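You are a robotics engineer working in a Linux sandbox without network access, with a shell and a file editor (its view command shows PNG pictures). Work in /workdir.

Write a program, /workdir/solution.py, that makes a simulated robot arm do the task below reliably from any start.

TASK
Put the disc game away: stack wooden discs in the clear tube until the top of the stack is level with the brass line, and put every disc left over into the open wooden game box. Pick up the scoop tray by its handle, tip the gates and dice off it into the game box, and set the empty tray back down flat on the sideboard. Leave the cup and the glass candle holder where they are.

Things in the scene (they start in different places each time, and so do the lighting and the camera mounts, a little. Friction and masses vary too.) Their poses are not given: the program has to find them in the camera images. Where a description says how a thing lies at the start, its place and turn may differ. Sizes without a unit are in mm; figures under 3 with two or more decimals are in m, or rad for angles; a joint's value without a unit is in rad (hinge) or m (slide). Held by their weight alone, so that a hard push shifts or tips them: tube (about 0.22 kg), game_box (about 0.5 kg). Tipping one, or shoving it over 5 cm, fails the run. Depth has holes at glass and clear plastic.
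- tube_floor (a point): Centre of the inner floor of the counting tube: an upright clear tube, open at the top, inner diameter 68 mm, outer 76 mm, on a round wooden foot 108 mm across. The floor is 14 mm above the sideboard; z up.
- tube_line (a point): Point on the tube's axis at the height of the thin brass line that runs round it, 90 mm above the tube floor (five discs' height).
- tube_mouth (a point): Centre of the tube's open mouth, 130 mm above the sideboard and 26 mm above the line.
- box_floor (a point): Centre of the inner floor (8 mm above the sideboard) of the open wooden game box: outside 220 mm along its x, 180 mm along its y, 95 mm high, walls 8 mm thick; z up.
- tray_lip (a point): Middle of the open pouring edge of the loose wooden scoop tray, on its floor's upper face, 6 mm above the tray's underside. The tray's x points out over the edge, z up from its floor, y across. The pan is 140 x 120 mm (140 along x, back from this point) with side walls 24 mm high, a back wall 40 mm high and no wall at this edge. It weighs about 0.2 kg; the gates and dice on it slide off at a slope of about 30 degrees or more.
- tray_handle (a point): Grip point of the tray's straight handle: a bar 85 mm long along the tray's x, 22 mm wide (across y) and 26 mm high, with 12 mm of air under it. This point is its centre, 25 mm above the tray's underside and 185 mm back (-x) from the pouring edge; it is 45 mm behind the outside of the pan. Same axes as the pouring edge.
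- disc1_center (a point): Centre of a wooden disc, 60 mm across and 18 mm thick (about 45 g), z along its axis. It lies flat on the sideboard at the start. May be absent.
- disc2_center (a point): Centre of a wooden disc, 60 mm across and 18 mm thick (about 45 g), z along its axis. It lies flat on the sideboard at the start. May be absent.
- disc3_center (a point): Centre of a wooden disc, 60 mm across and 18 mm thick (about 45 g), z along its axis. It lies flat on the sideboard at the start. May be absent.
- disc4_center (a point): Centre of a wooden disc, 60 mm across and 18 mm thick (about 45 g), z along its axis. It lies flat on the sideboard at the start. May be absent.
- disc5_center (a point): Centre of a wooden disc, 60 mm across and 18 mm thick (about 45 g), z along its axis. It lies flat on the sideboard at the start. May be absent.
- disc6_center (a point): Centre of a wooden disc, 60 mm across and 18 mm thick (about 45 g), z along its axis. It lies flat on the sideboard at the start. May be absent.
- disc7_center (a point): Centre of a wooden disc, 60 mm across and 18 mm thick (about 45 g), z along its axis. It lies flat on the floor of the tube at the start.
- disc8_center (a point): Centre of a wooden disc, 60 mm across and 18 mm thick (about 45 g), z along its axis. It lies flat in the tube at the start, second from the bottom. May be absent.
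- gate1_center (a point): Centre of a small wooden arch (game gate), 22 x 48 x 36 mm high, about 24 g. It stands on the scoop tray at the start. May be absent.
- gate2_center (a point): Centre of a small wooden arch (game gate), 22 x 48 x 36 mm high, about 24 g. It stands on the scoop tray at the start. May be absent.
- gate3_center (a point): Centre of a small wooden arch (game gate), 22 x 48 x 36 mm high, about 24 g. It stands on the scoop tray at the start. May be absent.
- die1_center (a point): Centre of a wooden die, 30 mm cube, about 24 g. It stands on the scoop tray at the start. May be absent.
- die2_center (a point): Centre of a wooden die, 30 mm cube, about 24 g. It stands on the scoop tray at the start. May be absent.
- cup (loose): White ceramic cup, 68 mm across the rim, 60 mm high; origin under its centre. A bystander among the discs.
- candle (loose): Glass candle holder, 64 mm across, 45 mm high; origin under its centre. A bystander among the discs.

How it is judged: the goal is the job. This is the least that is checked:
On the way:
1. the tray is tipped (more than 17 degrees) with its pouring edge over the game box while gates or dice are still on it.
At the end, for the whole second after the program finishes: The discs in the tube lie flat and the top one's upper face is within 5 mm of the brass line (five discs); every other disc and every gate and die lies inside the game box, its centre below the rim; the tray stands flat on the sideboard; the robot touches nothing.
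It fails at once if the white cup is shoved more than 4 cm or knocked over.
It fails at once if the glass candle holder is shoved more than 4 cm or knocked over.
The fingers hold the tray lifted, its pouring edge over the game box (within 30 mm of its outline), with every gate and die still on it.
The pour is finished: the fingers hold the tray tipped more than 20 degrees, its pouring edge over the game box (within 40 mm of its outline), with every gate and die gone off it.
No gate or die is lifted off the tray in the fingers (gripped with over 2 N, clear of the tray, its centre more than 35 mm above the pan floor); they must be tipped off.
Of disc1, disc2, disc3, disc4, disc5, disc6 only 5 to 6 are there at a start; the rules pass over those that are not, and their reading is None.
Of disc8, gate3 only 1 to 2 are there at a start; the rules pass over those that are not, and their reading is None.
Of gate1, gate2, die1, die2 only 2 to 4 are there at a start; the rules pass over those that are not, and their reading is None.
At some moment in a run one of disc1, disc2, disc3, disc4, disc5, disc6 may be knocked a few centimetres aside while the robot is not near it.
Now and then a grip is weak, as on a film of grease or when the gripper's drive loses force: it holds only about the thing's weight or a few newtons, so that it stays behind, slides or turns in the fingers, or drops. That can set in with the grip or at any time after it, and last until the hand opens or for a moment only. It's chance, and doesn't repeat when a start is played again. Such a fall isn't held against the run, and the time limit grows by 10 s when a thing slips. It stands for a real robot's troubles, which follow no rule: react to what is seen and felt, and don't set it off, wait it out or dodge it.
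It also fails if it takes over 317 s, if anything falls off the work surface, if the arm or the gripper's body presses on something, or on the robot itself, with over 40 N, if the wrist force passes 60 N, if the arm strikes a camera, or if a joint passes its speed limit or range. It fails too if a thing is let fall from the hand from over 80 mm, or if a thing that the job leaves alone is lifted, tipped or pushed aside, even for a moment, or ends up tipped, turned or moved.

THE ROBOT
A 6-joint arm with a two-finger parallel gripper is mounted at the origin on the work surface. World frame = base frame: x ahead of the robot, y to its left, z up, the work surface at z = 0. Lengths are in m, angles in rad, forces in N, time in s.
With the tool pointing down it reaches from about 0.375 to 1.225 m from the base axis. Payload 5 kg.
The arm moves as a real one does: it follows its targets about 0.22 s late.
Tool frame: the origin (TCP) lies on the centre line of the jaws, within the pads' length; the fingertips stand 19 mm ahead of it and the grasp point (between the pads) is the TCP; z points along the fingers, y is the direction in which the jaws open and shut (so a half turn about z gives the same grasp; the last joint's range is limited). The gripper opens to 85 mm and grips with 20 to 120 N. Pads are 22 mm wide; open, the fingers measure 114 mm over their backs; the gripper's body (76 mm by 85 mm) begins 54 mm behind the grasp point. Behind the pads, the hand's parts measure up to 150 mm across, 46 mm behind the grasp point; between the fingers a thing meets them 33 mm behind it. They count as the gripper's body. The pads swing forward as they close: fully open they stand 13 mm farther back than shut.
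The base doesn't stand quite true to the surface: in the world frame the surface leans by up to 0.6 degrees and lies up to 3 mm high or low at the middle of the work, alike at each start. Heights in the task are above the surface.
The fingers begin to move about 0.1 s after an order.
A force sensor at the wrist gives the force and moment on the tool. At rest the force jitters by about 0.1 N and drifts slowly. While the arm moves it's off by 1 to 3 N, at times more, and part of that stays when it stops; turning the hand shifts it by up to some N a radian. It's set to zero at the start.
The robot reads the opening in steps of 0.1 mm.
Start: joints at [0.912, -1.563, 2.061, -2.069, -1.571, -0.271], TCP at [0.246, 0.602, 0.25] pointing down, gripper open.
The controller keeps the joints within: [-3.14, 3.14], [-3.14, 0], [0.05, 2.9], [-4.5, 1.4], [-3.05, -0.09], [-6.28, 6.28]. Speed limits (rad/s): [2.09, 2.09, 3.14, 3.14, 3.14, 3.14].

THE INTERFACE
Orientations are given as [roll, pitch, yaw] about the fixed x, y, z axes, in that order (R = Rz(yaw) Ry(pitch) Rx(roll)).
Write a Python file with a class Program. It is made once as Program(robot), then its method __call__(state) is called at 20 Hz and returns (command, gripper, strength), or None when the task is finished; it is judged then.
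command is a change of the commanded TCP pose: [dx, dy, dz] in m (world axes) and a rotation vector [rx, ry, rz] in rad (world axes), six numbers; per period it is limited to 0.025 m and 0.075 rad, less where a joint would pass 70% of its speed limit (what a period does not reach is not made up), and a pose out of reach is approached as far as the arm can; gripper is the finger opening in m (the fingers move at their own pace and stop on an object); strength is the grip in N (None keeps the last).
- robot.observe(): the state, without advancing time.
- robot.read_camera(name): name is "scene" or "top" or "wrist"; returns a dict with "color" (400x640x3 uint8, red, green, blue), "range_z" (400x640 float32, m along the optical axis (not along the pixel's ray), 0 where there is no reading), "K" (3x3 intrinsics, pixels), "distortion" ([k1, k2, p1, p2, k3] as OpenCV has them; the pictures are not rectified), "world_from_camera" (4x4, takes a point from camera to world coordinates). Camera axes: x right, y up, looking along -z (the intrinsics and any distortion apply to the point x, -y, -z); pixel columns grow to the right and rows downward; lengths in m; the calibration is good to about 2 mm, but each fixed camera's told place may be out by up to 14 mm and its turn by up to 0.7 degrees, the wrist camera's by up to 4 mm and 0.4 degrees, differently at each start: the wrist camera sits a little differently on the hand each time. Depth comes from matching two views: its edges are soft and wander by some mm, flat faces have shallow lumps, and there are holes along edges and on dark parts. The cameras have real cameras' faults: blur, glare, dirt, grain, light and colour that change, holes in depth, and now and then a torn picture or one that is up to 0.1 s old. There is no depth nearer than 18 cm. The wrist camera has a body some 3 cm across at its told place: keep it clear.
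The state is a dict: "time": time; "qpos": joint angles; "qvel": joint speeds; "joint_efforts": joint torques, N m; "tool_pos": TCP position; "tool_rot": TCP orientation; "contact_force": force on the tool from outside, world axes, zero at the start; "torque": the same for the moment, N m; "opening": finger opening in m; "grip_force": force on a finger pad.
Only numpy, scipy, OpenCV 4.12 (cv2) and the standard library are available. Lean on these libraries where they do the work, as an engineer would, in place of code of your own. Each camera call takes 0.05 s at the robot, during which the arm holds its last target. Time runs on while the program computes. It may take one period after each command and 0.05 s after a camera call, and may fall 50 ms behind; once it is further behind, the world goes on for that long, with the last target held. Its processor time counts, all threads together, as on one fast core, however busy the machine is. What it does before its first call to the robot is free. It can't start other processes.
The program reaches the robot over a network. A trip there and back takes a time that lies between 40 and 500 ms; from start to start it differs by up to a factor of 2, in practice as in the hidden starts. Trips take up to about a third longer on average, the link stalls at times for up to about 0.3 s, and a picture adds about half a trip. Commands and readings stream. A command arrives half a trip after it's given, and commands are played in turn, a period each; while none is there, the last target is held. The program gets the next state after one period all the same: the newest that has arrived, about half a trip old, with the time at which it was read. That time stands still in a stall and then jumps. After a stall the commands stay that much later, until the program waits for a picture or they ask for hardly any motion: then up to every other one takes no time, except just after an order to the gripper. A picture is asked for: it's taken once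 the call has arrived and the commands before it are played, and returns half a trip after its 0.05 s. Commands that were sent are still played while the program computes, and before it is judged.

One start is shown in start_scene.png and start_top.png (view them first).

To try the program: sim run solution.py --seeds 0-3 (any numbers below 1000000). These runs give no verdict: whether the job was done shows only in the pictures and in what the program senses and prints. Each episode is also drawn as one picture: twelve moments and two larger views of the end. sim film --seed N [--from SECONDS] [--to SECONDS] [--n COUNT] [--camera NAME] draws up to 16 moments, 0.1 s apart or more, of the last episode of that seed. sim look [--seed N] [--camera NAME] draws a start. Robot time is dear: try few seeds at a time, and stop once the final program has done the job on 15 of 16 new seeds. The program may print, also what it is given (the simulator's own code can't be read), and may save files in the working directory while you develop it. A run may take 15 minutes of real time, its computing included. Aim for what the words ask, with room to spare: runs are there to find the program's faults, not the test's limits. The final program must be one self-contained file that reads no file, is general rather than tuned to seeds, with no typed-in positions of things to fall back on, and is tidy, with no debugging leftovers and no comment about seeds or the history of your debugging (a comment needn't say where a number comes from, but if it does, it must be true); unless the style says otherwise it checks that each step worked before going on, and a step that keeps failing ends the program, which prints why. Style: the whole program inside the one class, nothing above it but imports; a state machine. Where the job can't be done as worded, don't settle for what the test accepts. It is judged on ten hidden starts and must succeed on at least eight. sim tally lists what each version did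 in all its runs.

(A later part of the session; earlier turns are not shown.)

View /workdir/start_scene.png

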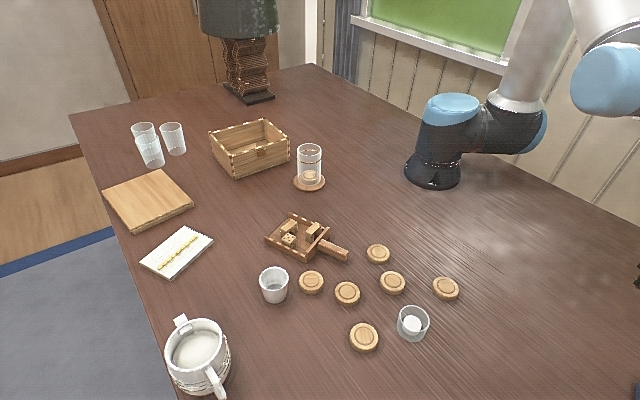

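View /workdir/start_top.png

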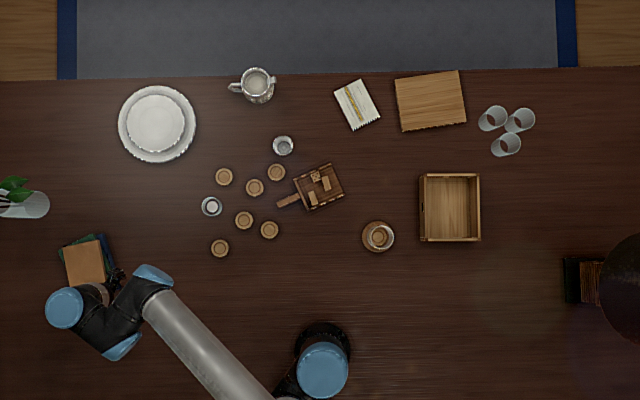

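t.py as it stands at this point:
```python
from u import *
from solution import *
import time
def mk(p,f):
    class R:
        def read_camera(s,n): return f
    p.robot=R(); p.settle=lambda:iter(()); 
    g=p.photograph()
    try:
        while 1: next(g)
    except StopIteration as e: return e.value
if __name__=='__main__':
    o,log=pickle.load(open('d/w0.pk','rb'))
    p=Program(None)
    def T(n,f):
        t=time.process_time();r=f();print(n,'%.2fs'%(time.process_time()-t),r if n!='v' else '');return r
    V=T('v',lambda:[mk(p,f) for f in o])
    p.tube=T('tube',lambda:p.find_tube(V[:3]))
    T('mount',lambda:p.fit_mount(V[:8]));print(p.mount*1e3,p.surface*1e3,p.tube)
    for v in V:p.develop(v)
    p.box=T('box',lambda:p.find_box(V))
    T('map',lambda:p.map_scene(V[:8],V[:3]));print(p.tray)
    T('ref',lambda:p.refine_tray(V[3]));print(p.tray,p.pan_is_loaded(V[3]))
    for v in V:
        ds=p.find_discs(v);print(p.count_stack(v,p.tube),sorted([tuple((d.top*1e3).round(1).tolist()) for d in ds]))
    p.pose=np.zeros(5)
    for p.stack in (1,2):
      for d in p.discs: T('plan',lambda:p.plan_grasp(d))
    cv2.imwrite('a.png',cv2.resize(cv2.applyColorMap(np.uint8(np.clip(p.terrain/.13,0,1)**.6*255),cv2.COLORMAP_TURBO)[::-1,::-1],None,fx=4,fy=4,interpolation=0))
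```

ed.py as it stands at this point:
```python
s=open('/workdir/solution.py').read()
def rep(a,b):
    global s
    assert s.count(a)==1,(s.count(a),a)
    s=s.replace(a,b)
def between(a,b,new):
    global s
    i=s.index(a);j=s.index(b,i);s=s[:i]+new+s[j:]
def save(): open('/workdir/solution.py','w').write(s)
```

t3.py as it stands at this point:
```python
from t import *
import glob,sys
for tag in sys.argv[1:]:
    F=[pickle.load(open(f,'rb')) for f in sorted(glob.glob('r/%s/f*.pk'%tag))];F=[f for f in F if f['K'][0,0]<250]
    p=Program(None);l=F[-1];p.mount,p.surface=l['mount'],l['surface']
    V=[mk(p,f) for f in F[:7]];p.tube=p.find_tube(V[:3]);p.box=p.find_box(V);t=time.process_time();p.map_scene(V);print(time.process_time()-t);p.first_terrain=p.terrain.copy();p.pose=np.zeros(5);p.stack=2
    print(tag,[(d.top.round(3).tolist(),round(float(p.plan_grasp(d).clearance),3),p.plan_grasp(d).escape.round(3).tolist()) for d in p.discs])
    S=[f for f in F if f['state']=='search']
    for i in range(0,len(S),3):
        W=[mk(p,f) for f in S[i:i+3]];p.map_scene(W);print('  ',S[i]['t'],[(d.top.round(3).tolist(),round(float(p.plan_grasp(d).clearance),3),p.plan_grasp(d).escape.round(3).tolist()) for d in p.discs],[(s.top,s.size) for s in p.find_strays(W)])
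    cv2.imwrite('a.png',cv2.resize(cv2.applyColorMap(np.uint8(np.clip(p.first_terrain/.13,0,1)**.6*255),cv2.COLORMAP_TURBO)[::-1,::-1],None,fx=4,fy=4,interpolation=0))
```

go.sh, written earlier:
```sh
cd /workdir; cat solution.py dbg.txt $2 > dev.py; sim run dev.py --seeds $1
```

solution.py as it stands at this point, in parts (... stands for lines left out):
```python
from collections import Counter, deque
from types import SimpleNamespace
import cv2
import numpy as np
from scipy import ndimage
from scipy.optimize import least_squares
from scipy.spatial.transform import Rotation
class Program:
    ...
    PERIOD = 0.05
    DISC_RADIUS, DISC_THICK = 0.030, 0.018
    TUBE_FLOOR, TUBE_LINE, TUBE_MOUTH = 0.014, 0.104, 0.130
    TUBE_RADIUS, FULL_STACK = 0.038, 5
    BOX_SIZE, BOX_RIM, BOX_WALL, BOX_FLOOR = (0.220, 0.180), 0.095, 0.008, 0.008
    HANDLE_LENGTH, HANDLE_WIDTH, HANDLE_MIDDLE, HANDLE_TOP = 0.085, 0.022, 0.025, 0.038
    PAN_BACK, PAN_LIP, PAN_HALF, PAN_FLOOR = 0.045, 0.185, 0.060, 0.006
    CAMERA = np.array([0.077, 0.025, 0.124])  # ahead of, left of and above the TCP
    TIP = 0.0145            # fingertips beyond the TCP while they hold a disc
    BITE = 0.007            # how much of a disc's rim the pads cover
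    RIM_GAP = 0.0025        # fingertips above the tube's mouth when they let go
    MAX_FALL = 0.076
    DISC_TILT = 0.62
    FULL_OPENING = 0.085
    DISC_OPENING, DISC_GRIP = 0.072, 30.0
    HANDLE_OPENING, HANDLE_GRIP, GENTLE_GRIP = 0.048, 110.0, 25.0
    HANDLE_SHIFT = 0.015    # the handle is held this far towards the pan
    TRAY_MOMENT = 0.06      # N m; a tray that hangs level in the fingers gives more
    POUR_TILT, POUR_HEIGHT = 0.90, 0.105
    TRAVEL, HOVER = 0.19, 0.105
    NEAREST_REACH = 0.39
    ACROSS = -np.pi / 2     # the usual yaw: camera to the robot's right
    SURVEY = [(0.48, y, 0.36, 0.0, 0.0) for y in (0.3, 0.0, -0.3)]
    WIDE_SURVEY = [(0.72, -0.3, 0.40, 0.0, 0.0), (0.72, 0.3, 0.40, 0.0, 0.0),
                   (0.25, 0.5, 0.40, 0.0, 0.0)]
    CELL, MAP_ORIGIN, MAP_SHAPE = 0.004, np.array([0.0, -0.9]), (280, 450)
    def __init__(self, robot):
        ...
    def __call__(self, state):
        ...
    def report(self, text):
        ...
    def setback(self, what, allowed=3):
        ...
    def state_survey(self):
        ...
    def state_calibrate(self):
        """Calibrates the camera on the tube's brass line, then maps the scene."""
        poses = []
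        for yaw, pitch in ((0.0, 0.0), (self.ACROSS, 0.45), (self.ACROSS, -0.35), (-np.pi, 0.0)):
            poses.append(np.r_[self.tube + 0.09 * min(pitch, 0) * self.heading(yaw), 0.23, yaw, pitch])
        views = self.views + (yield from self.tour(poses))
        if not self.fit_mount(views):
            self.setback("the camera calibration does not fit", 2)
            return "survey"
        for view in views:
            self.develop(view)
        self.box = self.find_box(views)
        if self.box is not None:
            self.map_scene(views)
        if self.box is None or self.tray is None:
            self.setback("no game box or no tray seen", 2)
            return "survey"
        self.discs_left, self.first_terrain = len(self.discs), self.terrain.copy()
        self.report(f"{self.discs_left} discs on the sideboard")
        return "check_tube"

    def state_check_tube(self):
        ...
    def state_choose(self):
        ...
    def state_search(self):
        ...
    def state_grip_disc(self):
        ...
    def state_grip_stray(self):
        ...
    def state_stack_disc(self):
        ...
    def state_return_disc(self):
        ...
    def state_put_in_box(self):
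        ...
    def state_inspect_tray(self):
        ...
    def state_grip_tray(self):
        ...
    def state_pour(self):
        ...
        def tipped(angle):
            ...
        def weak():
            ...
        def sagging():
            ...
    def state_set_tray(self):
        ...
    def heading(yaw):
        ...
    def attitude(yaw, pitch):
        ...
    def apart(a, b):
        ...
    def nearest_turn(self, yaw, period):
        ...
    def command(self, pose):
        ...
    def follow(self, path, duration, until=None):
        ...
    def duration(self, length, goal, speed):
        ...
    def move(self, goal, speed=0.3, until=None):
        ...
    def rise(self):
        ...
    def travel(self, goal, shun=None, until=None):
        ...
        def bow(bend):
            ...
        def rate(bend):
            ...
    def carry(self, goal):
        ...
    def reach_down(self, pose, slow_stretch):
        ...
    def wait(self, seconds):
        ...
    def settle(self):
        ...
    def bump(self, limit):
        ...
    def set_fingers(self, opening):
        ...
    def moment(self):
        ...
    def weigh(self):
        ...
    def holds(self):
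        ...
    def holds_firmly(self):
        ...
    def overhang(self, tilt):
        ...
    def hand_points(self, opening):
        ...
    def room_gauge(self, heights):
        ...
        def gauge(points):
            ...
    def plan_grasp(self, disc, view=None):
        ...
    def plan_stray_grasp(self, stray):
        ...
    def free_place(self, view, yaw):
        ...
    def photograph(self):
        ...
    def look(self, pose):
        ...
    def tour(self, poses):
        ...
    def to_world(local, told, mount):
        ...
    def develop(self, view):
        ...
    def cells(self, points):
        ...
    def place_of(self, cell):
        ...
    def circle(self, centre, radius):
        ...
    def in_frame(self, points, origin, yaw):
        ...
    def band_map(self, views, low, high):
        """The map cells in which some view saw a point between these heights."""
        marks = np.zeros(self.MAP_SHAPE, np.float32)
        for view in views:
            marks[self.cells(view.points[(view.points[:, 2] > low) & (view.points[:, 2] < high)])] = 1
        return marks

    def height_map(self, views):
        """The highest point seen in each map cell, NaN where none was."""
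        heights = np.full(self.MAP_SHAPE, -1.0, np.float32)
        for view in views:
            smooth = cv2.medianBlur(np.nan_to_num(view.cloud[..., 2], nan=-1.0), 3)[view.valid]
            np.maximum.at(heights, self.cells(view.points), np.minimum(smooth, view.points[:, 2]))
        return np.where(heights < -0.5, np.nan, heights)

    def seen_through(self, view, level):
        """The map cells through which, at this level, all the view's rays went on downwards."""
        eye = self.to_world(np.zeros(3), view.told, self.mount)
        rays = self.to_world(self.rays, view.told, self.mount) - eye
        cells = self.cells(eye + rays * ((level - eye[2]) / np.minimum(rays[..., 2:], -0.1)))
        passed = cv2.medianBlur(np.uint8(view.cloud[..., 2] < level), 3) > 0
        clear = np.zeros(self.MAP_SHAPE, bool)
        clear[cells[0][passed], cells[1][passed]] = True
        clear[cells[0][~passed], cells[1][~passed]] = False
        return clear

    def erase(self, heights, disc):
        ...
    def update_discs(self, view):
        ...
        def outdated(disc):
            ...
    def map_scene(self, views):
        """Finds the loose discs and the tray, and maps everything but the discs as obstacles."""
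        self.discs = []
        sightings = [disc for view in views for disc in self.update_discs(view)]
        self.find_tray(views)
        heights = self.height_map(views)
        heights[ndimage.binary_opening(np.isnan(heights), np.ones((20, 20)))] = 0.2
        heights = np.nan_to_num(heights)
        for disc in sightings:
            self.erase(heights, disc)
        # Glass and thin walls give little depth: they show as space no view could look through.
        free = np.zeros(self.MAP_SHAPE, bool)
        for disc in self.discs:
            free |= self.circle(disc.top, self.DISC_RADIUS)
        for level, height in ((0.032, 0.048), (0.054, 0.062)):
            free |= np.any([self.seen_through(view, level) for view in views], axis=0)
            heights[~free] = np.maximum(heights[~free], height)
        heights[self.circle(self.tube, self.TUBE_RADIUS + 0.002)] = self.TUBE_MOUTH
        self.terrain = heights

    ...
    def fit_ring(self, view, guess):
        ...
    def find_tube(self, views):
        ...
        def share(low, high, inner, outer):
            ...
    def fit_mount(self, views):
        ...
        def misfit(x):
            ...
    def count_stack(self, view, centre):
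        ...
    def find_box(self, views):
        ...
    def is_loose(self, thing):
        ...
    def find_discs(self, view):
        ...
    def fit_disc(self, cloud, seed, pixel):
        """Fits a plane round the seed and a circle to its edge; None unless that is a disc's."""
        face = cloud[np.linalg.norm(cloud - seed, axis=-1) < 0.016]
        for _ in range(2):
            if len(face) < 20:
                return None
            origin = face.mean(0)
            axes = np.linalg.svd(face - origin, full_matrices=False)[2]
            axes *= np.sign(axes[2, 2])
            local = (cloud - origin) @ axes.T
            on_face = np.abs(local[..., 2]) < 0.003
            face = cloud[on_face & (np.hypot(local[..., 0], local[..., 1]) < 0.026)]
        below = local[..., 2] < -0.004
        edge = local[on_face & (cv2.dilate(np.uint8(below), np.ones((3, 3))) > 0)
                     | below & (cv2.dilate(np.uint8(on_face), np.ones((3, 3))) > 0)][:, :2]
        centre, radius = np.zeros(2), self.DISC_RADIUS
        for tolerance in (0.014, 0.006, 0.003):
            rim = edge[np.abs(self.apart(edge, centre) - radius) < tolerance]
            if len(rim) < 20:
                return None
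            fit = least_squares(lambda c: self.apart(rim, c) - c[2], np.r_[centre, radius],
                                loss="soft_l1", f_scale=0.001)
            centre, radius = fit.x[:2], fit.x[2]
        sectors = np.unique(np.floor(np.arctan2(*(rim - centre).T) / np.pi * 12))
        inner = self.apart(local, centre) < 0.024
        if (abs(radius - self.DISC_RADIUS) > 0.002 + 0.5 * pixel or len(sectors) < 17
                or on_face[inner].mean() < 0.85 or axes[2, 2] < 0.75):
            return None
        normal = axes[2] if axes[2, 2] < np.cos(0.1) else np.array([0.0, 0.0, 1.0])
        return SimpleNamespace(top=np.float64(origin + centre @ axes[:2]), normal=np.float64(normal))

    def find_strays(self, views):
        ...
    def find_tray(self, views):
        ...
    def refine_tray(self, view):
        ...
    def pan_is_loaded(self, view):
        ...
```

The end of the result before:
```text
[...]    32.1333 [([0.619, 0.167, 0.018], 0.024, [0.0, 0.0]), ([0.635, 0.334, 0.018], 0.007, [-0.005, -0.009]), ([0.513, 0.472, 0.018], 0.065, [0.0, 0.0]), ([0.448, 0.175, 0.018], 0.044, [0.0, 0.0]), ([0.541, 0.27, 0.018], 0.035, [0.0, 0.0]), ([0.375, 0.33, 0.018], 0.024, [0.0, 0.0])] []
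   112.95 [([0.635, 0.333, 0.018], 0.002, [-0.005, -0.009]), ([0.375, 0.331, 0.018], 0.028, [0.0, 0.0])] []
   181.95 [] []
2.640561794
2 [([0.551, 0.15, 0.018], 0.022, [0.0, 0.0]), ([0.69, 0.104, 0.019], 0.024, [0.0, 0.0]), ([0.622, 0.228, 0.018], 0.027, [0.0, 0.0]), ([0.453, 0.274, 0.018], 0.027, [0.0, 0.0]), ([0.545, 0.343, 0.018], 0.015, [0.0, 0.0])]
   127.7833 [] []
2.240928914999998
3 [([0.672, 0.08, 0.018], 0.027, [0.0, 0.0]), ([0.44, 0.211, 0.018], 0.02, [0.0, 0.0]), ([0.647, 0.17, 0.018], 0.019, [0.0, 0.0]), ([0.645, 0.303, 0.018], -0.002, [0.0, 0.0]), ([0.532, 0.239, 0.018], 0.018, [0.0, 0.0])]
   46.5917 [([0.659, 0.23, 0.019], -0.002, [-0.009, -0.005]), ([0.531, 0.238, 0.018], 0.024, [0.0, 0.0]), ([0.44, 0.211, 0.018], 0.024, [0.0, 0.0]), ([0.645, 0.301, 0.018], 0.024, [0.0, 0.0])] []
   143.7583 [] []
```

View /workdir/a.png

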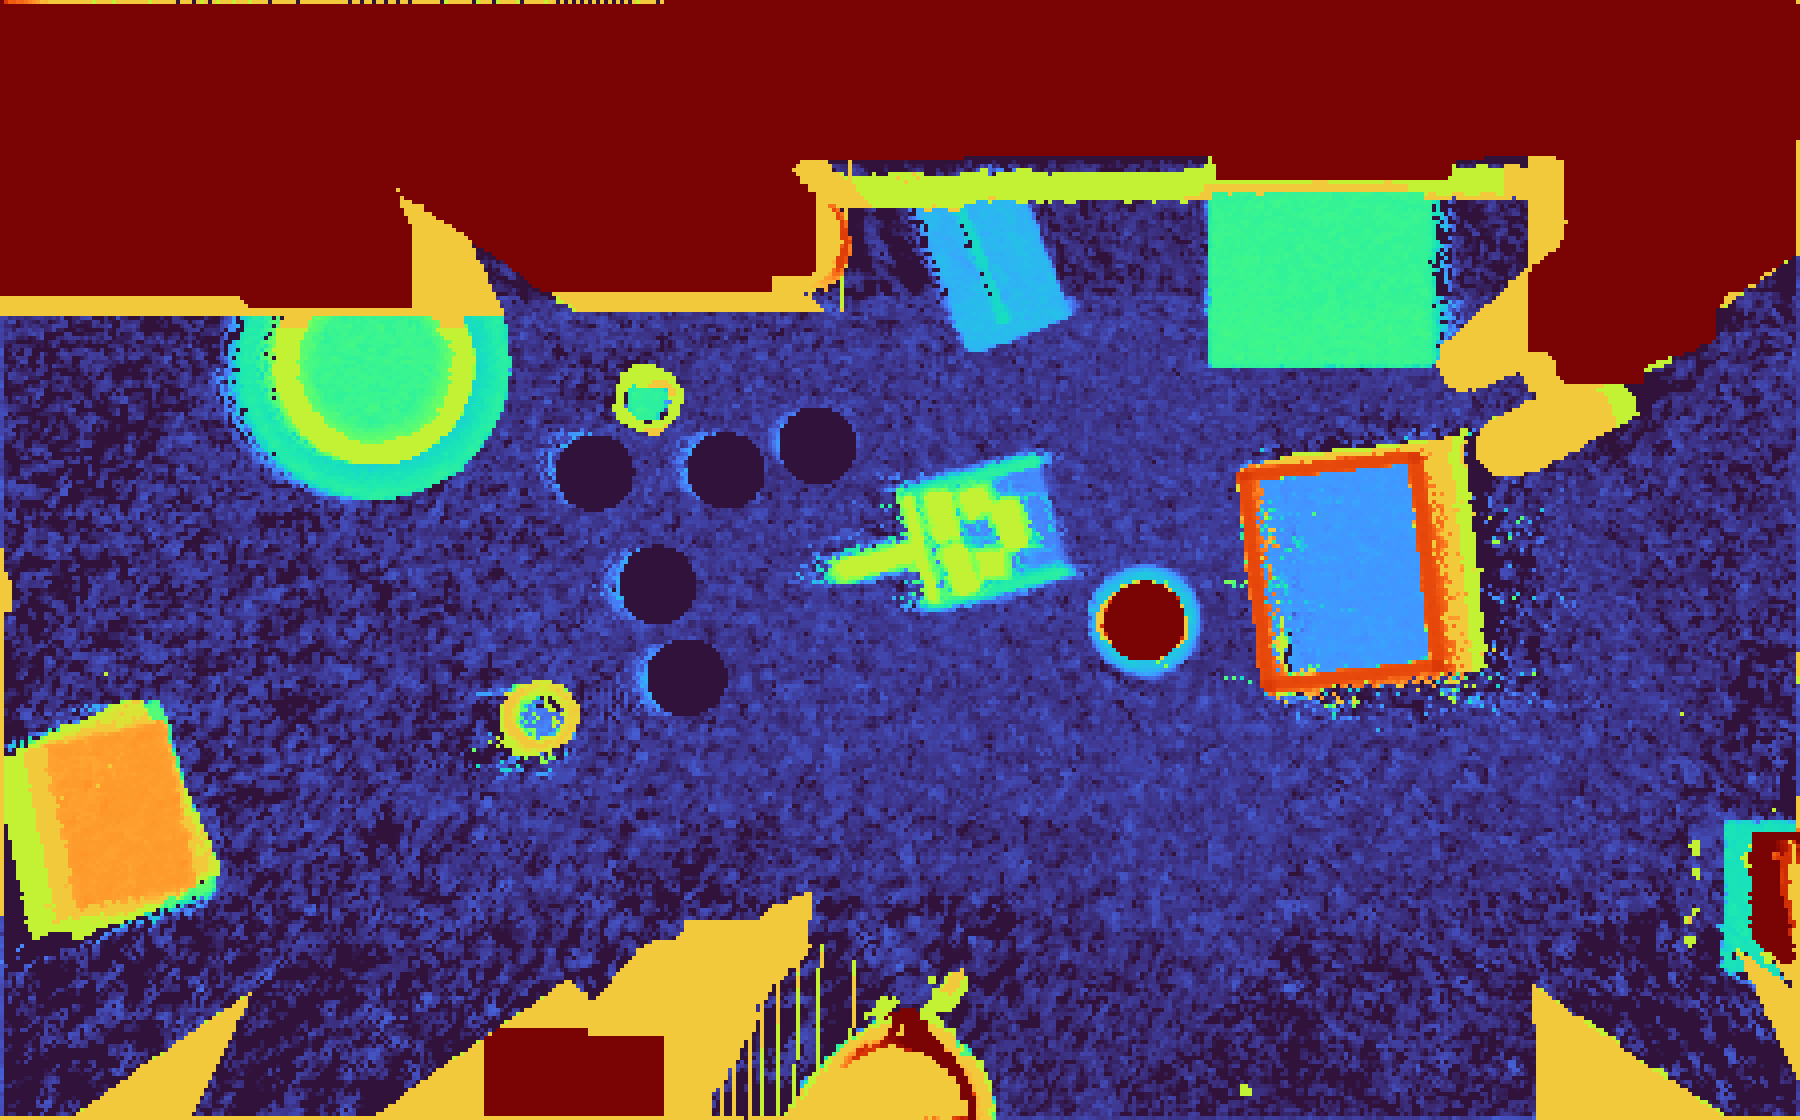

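```bash
cd /workdir; cat > t4.py <<'E'
from t import *
import glob,sys
ims=[]
for tag,t0,xy in (('1',112,(.635,.333)),('3',46,(.659,.23)),('3',0,(.645,.303))):
    F=[pickle.load(open(f,'rb')) for f in sorted(glob.glob('r/%s/f*.pk'%tag))];F=[f for f in F if f['K'][0,0]<250]
    p=Program(None);l=F[-1];p.mount,p.surface,p.tube,p.box=l['mount'],l['surface'],l['tube'],l['box'];p.pose=np.zeros(5);p.stack=2
    W=[mk(p,f) for f in [f for f in F if f['t']>t0][:3 if t0 else 7]];p.map_scene(W)
    d=min(p.discs,key=lambda d:p.apart(d.top,np.array(xy)));g=p.plan_grasp(d);print(d,g)
    c=p.cells(d.top);im=cv2.resize(cv2.applyColorMap(np.uint8(np.clip(p.terrain/.13,0,1)**.6*255),cv2.COLORMAP_TURBO)[c[0]-30:c[0]+30,c[1]-30:c[1]+30],None,fx=10,fy=10,interpolation=0)
    for q in g.pose[:3]+p.attitude(*g.pose[3:]).apply(p.hand_points(.072)):
        if q[2]<.064: k=p.cells(q);cv2.circle(im,(int(k[1]-c[1]+30)*10+5,int(k[0]-c[0]+30)*10+5),3,(255,255,255),-1)
    ims.append(im)
cv2.imwrite('a.png',np.hstack(ims))
E
OPENBLAS_NUM_THREADS=1 python3 t4.py
```

View /workdir/a.png

```text
Traceback (most recent call last):
  File "/workdir/t4.py", line 6, in <module>
    p=Program(None);l=F[-1];p.mount,p.surface,p.tube,p.box=l['mount'],l['surface'],l['tube'],l['box'];p.pose=np.zeros(5);p.stack=2
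                                                                                   ~^^^^^^^^
KeyError: 'tube'
```

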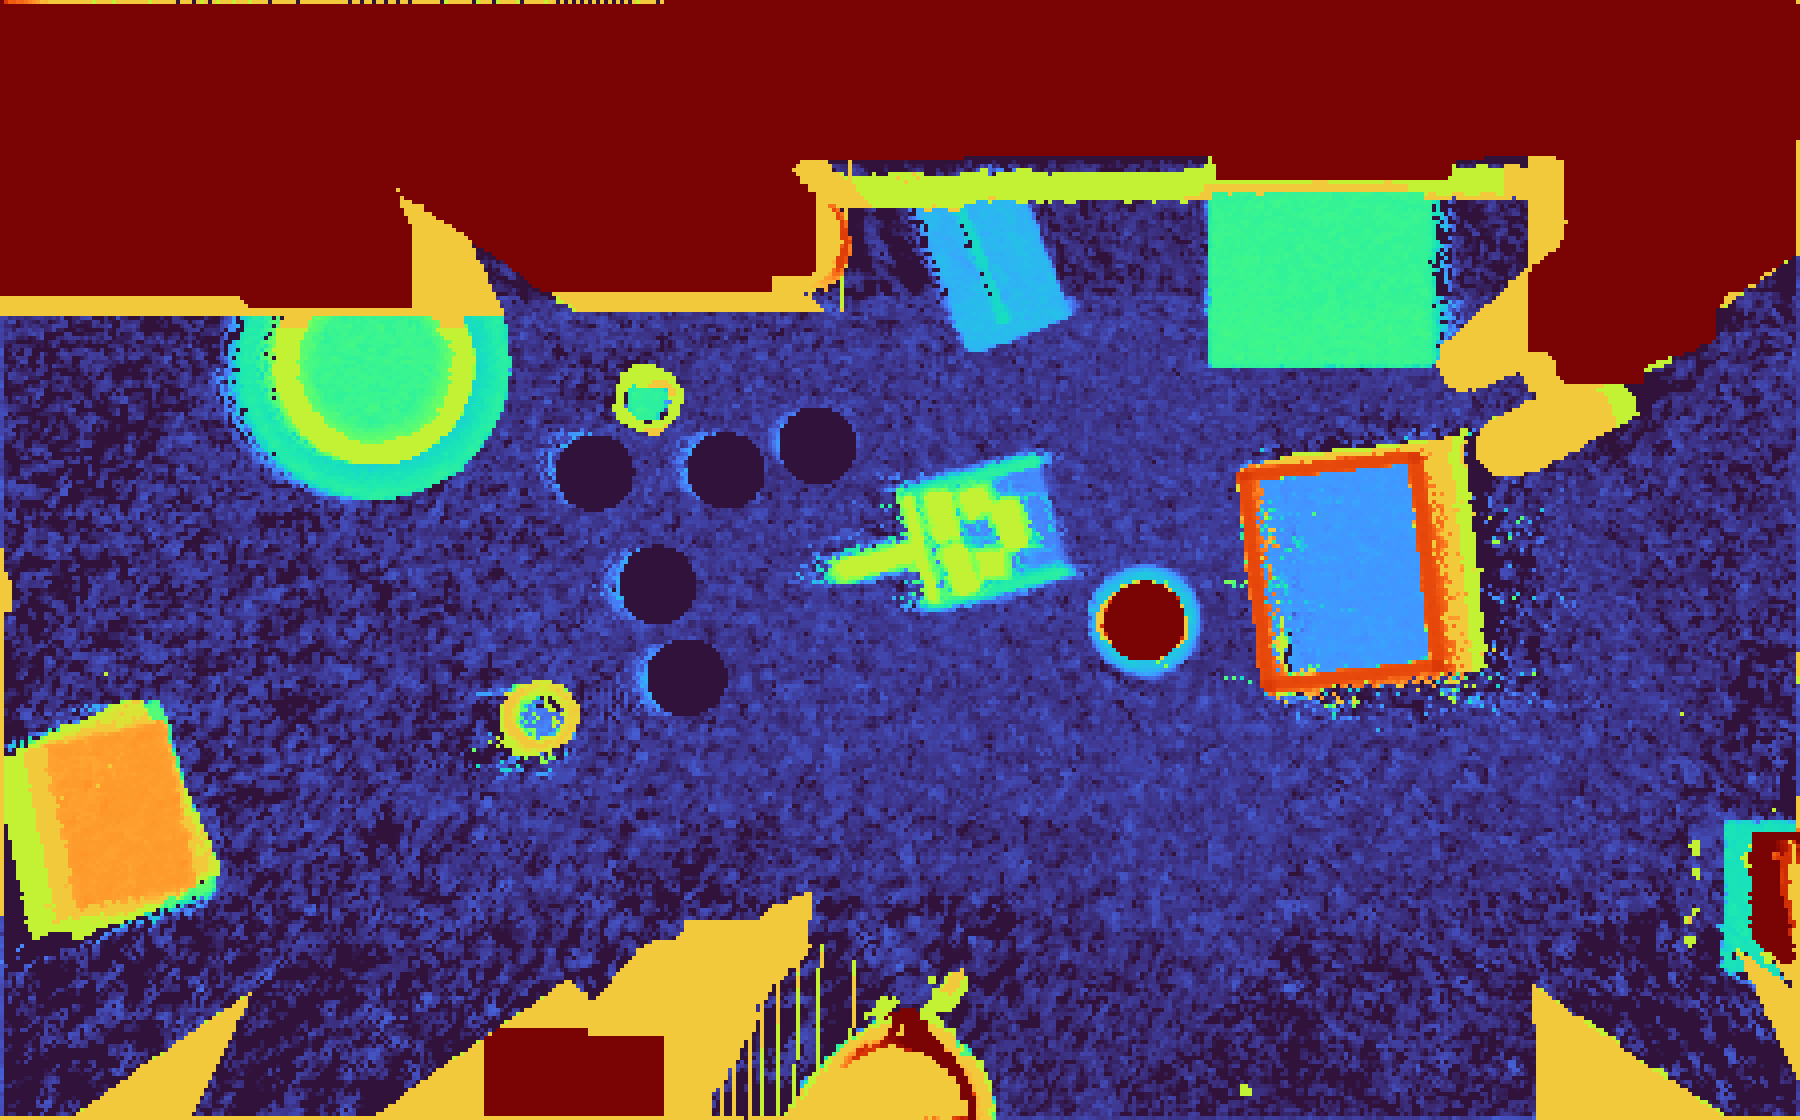

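```bash
cd /workdir; sed -i "s/p.mount,p.surface,p.tube,p.box=l\['mount'\],l\['surface'\],l\['tube'\],l\['box'\];/p.mount,p.surface=l['mount'],l['surface'];V=[mk(p,f) for f in F[:7]];p.tube=p.find_tube(V[:3]);p.box=p.find_box(V);/" t4.py; OPENBLAS_NUM_THREADS=1 python3 t4.py
```

View /workdir/a.png

```text
namespace(top=array([0.63542505, 0.33327138, 0.01835003]), normal=array([0., 0., 1.])) namespace(pose=array([ 0.63542505,  0.33327138,  0.02585003, -1.96349541, -0.        ]), clearance=np.float32(0.002), merit=np.float64(0.0012146019315974542), width=0.06, tilt=0.0, overhang=np.float64(0.011), is_disc=True, escape=array([-0.005     , -0.00866025]))
namespace(top=array([0.6585828 , 0.23040968, 0.01855727]), normal=array([0., 0., 1.])) namespace(pose=array([ 0.6585828 ,  0.23040968,  0.02605727, -1.57079633, -0.        ]), clearance=np.float32(-0.002), merit=np.float64(-1.002000000094995), width=0.06, tilt=0.0, overhang=np.float64(0.011), is_disc=True, escape=array([-0.00866025, -0.005     ]))
namespace(top=array([0.64545954, 0.30314475, 0.01817943]), normal=array([0., 0., 1.])) namespace(pose=array([ 0.64545954,  0.30314475,  0.02567943, -1.57079633, -0.        ]), clearance=np.float32(-0.002), merit=np.float64(-1.002000000094995), width=0.06, tilt=0.0, overhang=np.float64(0.011), is_disc=True, escape=array([0., 0.]))
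```

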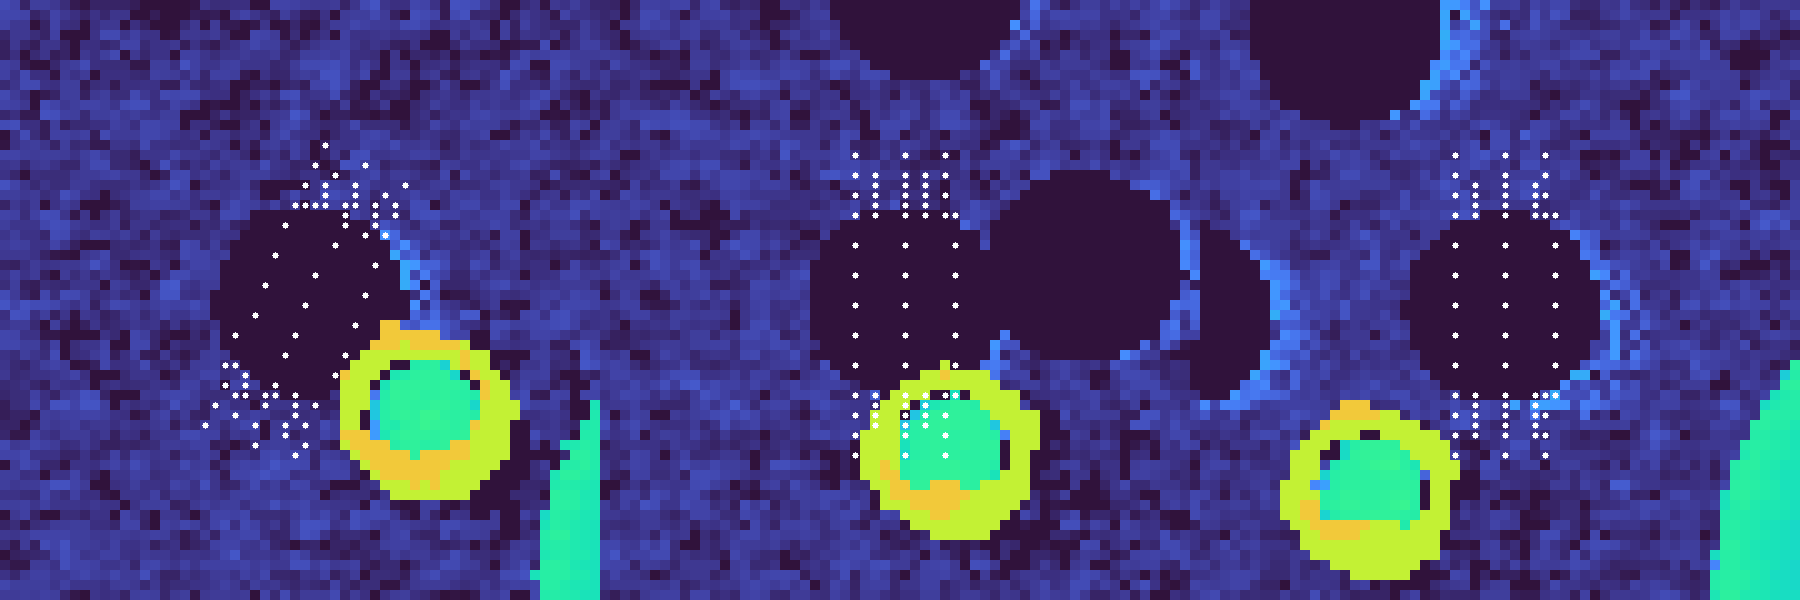

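```bash
cd /workdir; python3 - <<'E'
from ed import *
rep('''        sightings = [disc for view in views for disc in self.update_discs(view)]
''','''        for view in views:
            self.update_discs(view)
''')
rep('''        for disc in sightings:
            self.erase(heights, disc)
''','''        heights[self.seen_through(views, 0.005) & (heights < 0.022)] = 0.0
        for disc in self.discs:
            self.erase(heights, disc)
''')
rep("free |= np.any([self.seen_through(view, level) for view in views], axis=0)","free |= self.seen_through(views, level)")
between('    def seen_through','    def erase','''    def seen_through(self, views, level):
        """The map cells through which, at this level, all rays of some view went on downwards."""
        clear = np.zeros((len(views), *self.MAP_SHAPE), bool)
        for view, marks in zip(views, clear):
            eye = self.to_world(np.zeros(3, np.float32), view.told, self.mount)
            rays = self.to_world(self.rays, view.told, self.mount) - eye
            rows, columns = self.cells(eye + rays * ((level - eye[2]) / np.minimum(rays[..., 2:], -0.1)))
            passed = cv2.medianBlur(np.uint8(view.cloud[..., 2] < level), 3) > 0
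            marks[rows[passed], columns[passed]] = True
            marks[rows[~passed], columns[~passed]] = False
        return clear.any(0)

''')
rep('''        normal = axes[2] if axes[2, 2] < np.cos(0.1) else np.array([0.0, 0.0, 1.0])
        return SimpleNamespace(top=np.float64(origin + centre @ axes[:2]), normal=np.float64(normal))
''','''        top = np.float64(origin + centre @ axes[:2])
        aslant = axes[2, 2] < np.cos(0.08) and top[2] > self.DISC_THICK + 0.002
        return SimpleNamespace(top=top, normal=np.float64(axes[2] if aslant else [0, 0, 1]))
''')
save()
E
OPENBLAS_NUM_THREADS=1 python3 t3.py 1 3; time bash go.sh 20-25
```

```text
2.3274323490000004
1 [([0.513, 0.472, 0.019], 0.044, [0.0, 0.0]), ([0.618, 0.167, 0.018], 0.032, [0.0, 0.0]), ([0.657, 0.264, 0.018], 0.038, [0.0, 0.0]), ([0.448, 0.175, 0.018], 0.05, [0.0, 0.0]), ([0.542, 0.27, 0.018], 0.038, [0.0, 0.0]), ([0.376, 0.331, 0.018], 0.098, [0.0, 0.0])]
   32.1333 [([0.619, 0.167, 0.018], 0.032, [0.0, 0.0]), ([0.635, 0.334, 0.018], 0.007, [-0.005, -0.009]), ([0.513, 0.472, 0.018], 0.067, [0.0, 0.0]), ([0.448, 0.175, 0.018], 0.05, [0.0, 0.0]), ([0.541, 0.27, 0.018], 0.038, [0.0, 0.0]), ([0.375, 0.33, 0.018], 0.098, [0.0, 0.0])] []
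   112.95 [([0.635, 0.333, 0.018], 0.007, [-0.005, -0.009]), ([0.375, 0.331, 0.018], 0.142, [0.0, 0.0])] []
   181.95 [] []
2.309310559
3 [([0.672, 0.08, 0.018], 0.047, [0.0, 0.0]), ([0.44, 0.211, 0.018], 0.024, [0.0, 0.0]), ([0.647, 0.17, 0.018], 0.028, [0.0, 0.0]), ([0.645, 0.303, 0.018], 0.022, [0.0, 0.0]), ([0.532, 0.239, 0.018], 0.026, [0.0, 0.0])]
   46.5917 [([0.659, 0.23, 0.019], -0.002, [-0.009, -0.005]), ([0.531, 0.238, 0.018], 0.026, [0.0, 0.0]), ([0.44, 0.211, 0.018], 0.024, [0.0, 0.0]), ([0.645, 0.301, 0.018], 0.024, [0.0, 0.0])] []
   143.7583 [] []
seed 20: ran (136.48 s, 1.84 s of it while the program computed)
  peaks (forces smoothed over 0.04 s; joint_speed as a share of its limit): {'wrist_N': 13.15, 'joint_speed': 0.42}
  printed:
    TAG 6
      17.6 s  5 discs on the sideboard
       mount [ 4.9 -4.4  4.8 -0.7 -1.2 -3.7 -1.6  2.9] surf [ 6.62 -3.06 -7.17] z(.4,0)=-4.52 tube [ 0.3882 -0.1876] namespace(centre=array([ 0.47481254, -0.39440322]), yaw=np.float64(0.19086337365809652)) namespace(handle=array([ 0.628, -0.036]), yaw=np.float64(4.39822971502571))
      22.1 s  2 in the tube
       30.1 stack_disc [ 0.64   0.161  0.026 -1.44  -0.   ] clr 0.024 open 0.0582 tube [ 0.3881 -0.1874]
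      37.2 s  3 in the tube
       44.4 stack_disc [ 0.543  0.018  0.026 -1.44  -0.   ] clr 0.024 open 0.0582 tube [ 0.3881 -0.1874]
      50.5 s  4 in the tube
       58.3 stack_disc [ 0.563  0.216  0.026 -1.833 -0.   ] clr 0.023 open 0.0582 tube [ 0.3881 -0.1874]
      65.4 s  5 in the tube
       73.3 put_in_box [ 0.382  0.235  0.026 -1.178 -0.   ] clr 0.024 open 0.0582 tube [ 0.388  -0.1874]
      82.2 s  one more in the box
       90.7 put_in_box [ 0.464  0.2    0.026 -1.571 -0.   ] clr 0.130 open 0.0582 tube [ 0.388  -0.1874]
      98.9 s  one more in the box
     122.9 s  the tray is empty and stands flat
     134.8 s  5 in the tube
     134.8 s  the game is put away
seed 21: ran (155.01 s, 2.68 s of it while the program computed)
  peaks (forces smoothed over 0.04 s; joint_speed as a share of its limit): {'wrist_N': 11.6, 'joint_speed': 0.43}
  printed:
    TAG 5
      18.1 s  6 discs on the sideboard
       mount [ 0.4  1.7  6.   0.1 -1.8 -3.4 -0.9  2.7] surf [ 6.84 -2.95 -7.3 ] z(.4,0)=-4.56 tube [0.4769 0.0311] namespace(centre=array([ 0.56528663, -0.41458563]), yaw=np.float64(2.9726273497240587)) namespace(handle=array([ 0.596, -0.056]), yaw=np.float64(4.537856055185257))
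      22.8 s  2 in the tube
       30.1 stack_disc [ 0.698  0.035  0.026 -1.571 -0.   ] clr 0.048 open 0.0582 tube [0.4767 0.0315]
      36.0 s  3 in the tube
       43.0 stack_disc [ 0.427  0.271  0.026 -1.571 -0.   ] clr 0.048 open 0.0582 tube [0.4767 0.0314]
      49.8 s  4 in the tube
       57.6 stack_disc [ 0.409  0.421  0.026 -1.571 -0.   ] clr 0.088 open 0.0582 tube [0.4767 0.0315]
      65.5 s  5 in the tube
       72.4 put_in_box [ 0.653  0.13   0.026 -1.571 -0.   ] clr 0.026 open 0.0582 tube [0.4767 0.0315]
      81.5 s  one more in the box
       90.7 put_in_box [ 0.568  0.36   0.026 -1.571 -0.   ] clr 0.084 open 0.0582 tube [0.4767 0.0315]
     100.8 s  one more in the box
       109.1 put_in_box [ 0.497  0.183  0.026 -2.487 -0.   ] clr 0.024 open 0.0582 tube [0.4767 0.0315]
     119.0 s  one more in the box
     141.5 s  the tray is empty and stands flat
     153.3 s  5 in the tube
     153.3 s  the game is put away
seed 22: ran (138.27 s, 2.15 s of it while the program computed)
  peaks (forces smoothed over 0.04 s; joint_speed as a share of its limit): {'wrist_N': 12.42, 'joint_speed': 0.48}
  printed:
    TAG 4
      18.2 s  5 discs on the sideboard
       mount [-1.9 -0.4  2.6 -0.6  0.5 -0.5  0.3  2.8] surf [ 6.72 -2.95 -6.97] z(.4,0)=-4.28 tube [ 0.4389 -0.1018] namespace(centre=array([ 0.49702383, -0.34287694]), yaw=np.float64(0.13376652725531263)) namespace(handle=array([ 0.712, -0.016]), yaw=np.float64(4.328416544945937))
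      22.7 s  2 in the tube
       30.3 stack_disc [ 0.362  0.235  0.026 -1.571 -0.   ] clr 0.055 open 0.0582 tube [ 0.4389 -0.1015]
      37.8 s  3 in the tube
       45.5 stack_disc [ 0.475  0.348  0.026 -1.571 -0.   ] clr 0.035 open 0.0582 tube [ 0.4388 -0.1015]
      53.9 s  4 in the tube
       61.4 stack_disc [ 0.566  0.208  0.026 -1.571 -0.   ] clr 0.026 open 0.0582 tube [ 0.4388 -0.1015]
      68.1 s  5 in the tube
       75.9 put_in_box [ 0.577  0.299  0.026 -1.571 -0.   ] clr 0.118 open 0.0582 tube [ 0.4389 -0.1016]
      84.6 s  one more in the box
       92.5 put_in_box [ 0.506  0.139  0.026 -2.356 -0.   ] clr 0.024 open 0.0582 tube [ 0.4389 -0.1016]
     100.3 s  one more in the box
     124.3 s  the tray is empty and stands flat
     136.6 s  5 in the tube
     136.6 s  the game is put away
seed 23: ran (165.22 s, 2.23 s of it while the program computed)
  peaks (forces smoothed over 0.04 s; joint_speed as a share of its limit): {'wrist_N': 14.07, 'joint_speed': 0.41}
  printed:
    TAG 7
      18.1 s  6 discs on the sideboard
       mount [ 4.9 -0.9  9.5 -0.6  0.3 -5.2  1.9  3.6] surf [ 6.78 -3.1  -7.4 ] z(.4,0)=-4.69 tube [ 0.5687 -0.2079] namespace(centre=array([ 0.56677619, -0.39650542]), yaw=np.float64(0.10240582295183102)) namespace(handle=array([0.624, 0.072]), yaw=np.float64(4.817108735504349))
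      22.6 s  2 in the tube
       30.9 stack_disc [ 0.425  0.248  0.026 -1.571 -0.   ] clr 0.034 open 0.0582 tube [ 0.5686 -0.2075]
      38.5 s  3 in the tube
      41.5 s  a disc is not where it was
       49.1 stack_disc [ 0.544  0.226  0.026 -1.571 -0.   ] clr 0.024 open 0.0583 tube [ 0.5686 -0.2076]
      56.8 s  4 in the tube
       64.7 stack_disc [ 0.641  0.187  0.026 -1.571 -0.   ] clr 0.034 open 0.0582 tube [ 0.5685 -0.2077]
      72.8 s  5 in the tube
       80.5 put_in_box [ 0.414  0.082  0.026 -1.571 -0.   ] clr 0.046 open 0.0582 tube [ 0.5686 -0.2077]
      89.4 s  one more in the box
       98.7 put_in_box [ 0.461  0.328  0.026 -1.963 -0.   ] clr 0.023 open 0.0582 tube [ 0.5686 -0.2077]
     108.0 s  one more in the box
       117.1 put_in_box [ 0.56   0.34   0.026 -1.571 -0.   ] clr 0.027 open 0.0582 tube [ 0.5686 -0.2077]
     126.9 s  one more in the box
     151.9 s  the tray is empty and stands flat
     163.5 s  5 in the tube
     163.5 s  the game is put away
seed 24: ran (176.77 s, 2.66 s of it while the program computed)
  peaks (forces smoothed over 0.04 s; joint_speed as a share of its limit): {'wrist_N': 10.79, 'joint_speed': 0.48}
  printed:
    TAG 8
      17.4 s  6 discs on the sideboard
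       mount [-1.2 -4.5  3.1  2.5 -4.  -1.8 -0.2  2. ] surf [ 6.8  -2.92 -7.02] z(.4,0)=-4.30 tube [ 0.4198 -0.172 ] namespace(centre=array([ 0.52519112, -0.34008125]), yaw=np.float64(0.05506087201780635)) namespace(handle=array([ 0.644, -0.016]), yaw=np.float64(4.747295565424577))
      21.5 s  2 in the tube
       30.1 stack_disc [ 0.366  0.379  0.026 -1.571 -0.   ] clr 0.065 open 0.0582 tube [ 0.4197 -0.1717]
      38.1 s  3 in the tube
       46.2 stack_disc [ 0.497  0.317  0.026 -1.571 -0.   ] clr 0.032 open 0.0582 tube [ 0.4197 -0.1718]
      54.1 s  4 in the tube
       61.8 stack_disc [ 0.556  0.239  0.026 -1.833 -0.   ] clr 0.027 open 0.0582 tube [ 0.4196 -0.1718]
      69.0 s  5 in the tube
      76.3 s  a disc is not held firmly
       82.9 put_in_box [ 0.633  0.289  0.026 -1.571 -0.   ] clr 0.080 open 0.0582 tube [ 0.4197 -0.1718]
      91.7 s  one more in the box
       99.9 put_in_box [ 0.7    0.167  0.026 -2.487 -0.   ] clr 0.024 open 0.0582 tube [ 0.4197 -0.1718]
     108.7 s  one more in the box
       117.2 put_in_box [ 0.483  0.113  0.026 -3.142 -0.   ] clr 0.018 open 0.0582 tube [ 0.4197 -0.1718]
     125.5 s  one more in the box
     148.3 s  the tray is empty and stands flat
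     159.6 s  5 in the tube
     162.9 s  a disc is not where it was
     175.1 s  5 in the tube
     175.1 s  the game is put away
seed 25: ran (163.25 s, 2.17 s of it while the program computed)
  peaks (forces smoothed over 0.04 s; joint_speed as a share of its limit): {'wrist_N': 11.96, 'joint_speed': 0.45}
  printed:
    TAG 9
      17.6 s  6 discs on the sideboard
       mount [-1.7 -6.   2.9  1.7  1.3 -2.4 -2.1  2.9] surf [ 6.75 -2.97 -7.46] z(.4,0)=-4.76 tube [ 0.4368 -0.1431] namespace(centre=array([ 0.44004714, -0.34343027]), yaw=np.float64(2.9880024581593876)) namespace(handle=array([0.62 , 0.108]), yaw=np.float64(4.60766922526503))
      21.9 s  2 in the tube
       30.1 stack_disc [ 0.322  0.336  0.026 -1.571 -0.   ] clr 0.042 open 0.0583 tube [ 0.4367 -0.1428]
      37.9 s  3 in the tube
       46.7 stack_disc [ 0.352  0.422  0.026 -1.571 -0.   ] clr 0.111 open 0.0582 tube [ 0.4367 -0.1428]
      54.6 s  4 in the tube
       62.2 stack_disc [ 0.442  0.173  0.026 -1.571 -0.   ] clr 0.038 open 0.0582 tube [ 0.4365 -0.1428]
      69.1 s  5 in the tube
       77.0 put_in_box [ 0.4    0.253  0.026 -1.571 -0.   ] clr 0.068 open 0.0582 tube [ 0.4366 -0.1428]
      86.1 s  one more in the box
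       94.9 put_in_box [ 0.52   0.336  0.026 -1.833 -0.   ] clr 0.027 open 0.0582 tube [ 0.4366 -0.1428]
     106.3 s  one more in the box
       115.0 put_in_box [ 0.597  0.256  0.026 -1.963 -0.   ] clr 0.027 open 0.0582 tube [ 0.4366 -0.1428]
     124.9 s  one more in the box
     149.7 s  the tray is empty and stands flat
     161.5 s  5 in the tube
     161.5 s  the game is put away
seed 20 drawn, picture: /workdir/pics/film_26_20.png
seed 21 drawn, picture: /workdir/pics/film_26_21.png
seed 22 drawn, picture: /workdir/pics/film_26_22.png
seed 23 drawn, picture: /workdir/pics/film_26_23.png
seed 24 drawn, picture: /workdir/pics/film_26_24.png
seed 25 drawn, picture: /workdir/pics/film_26_25.png
6 run

real	9m34.371s
user	0m0.076s
sys	0m0.024s
```

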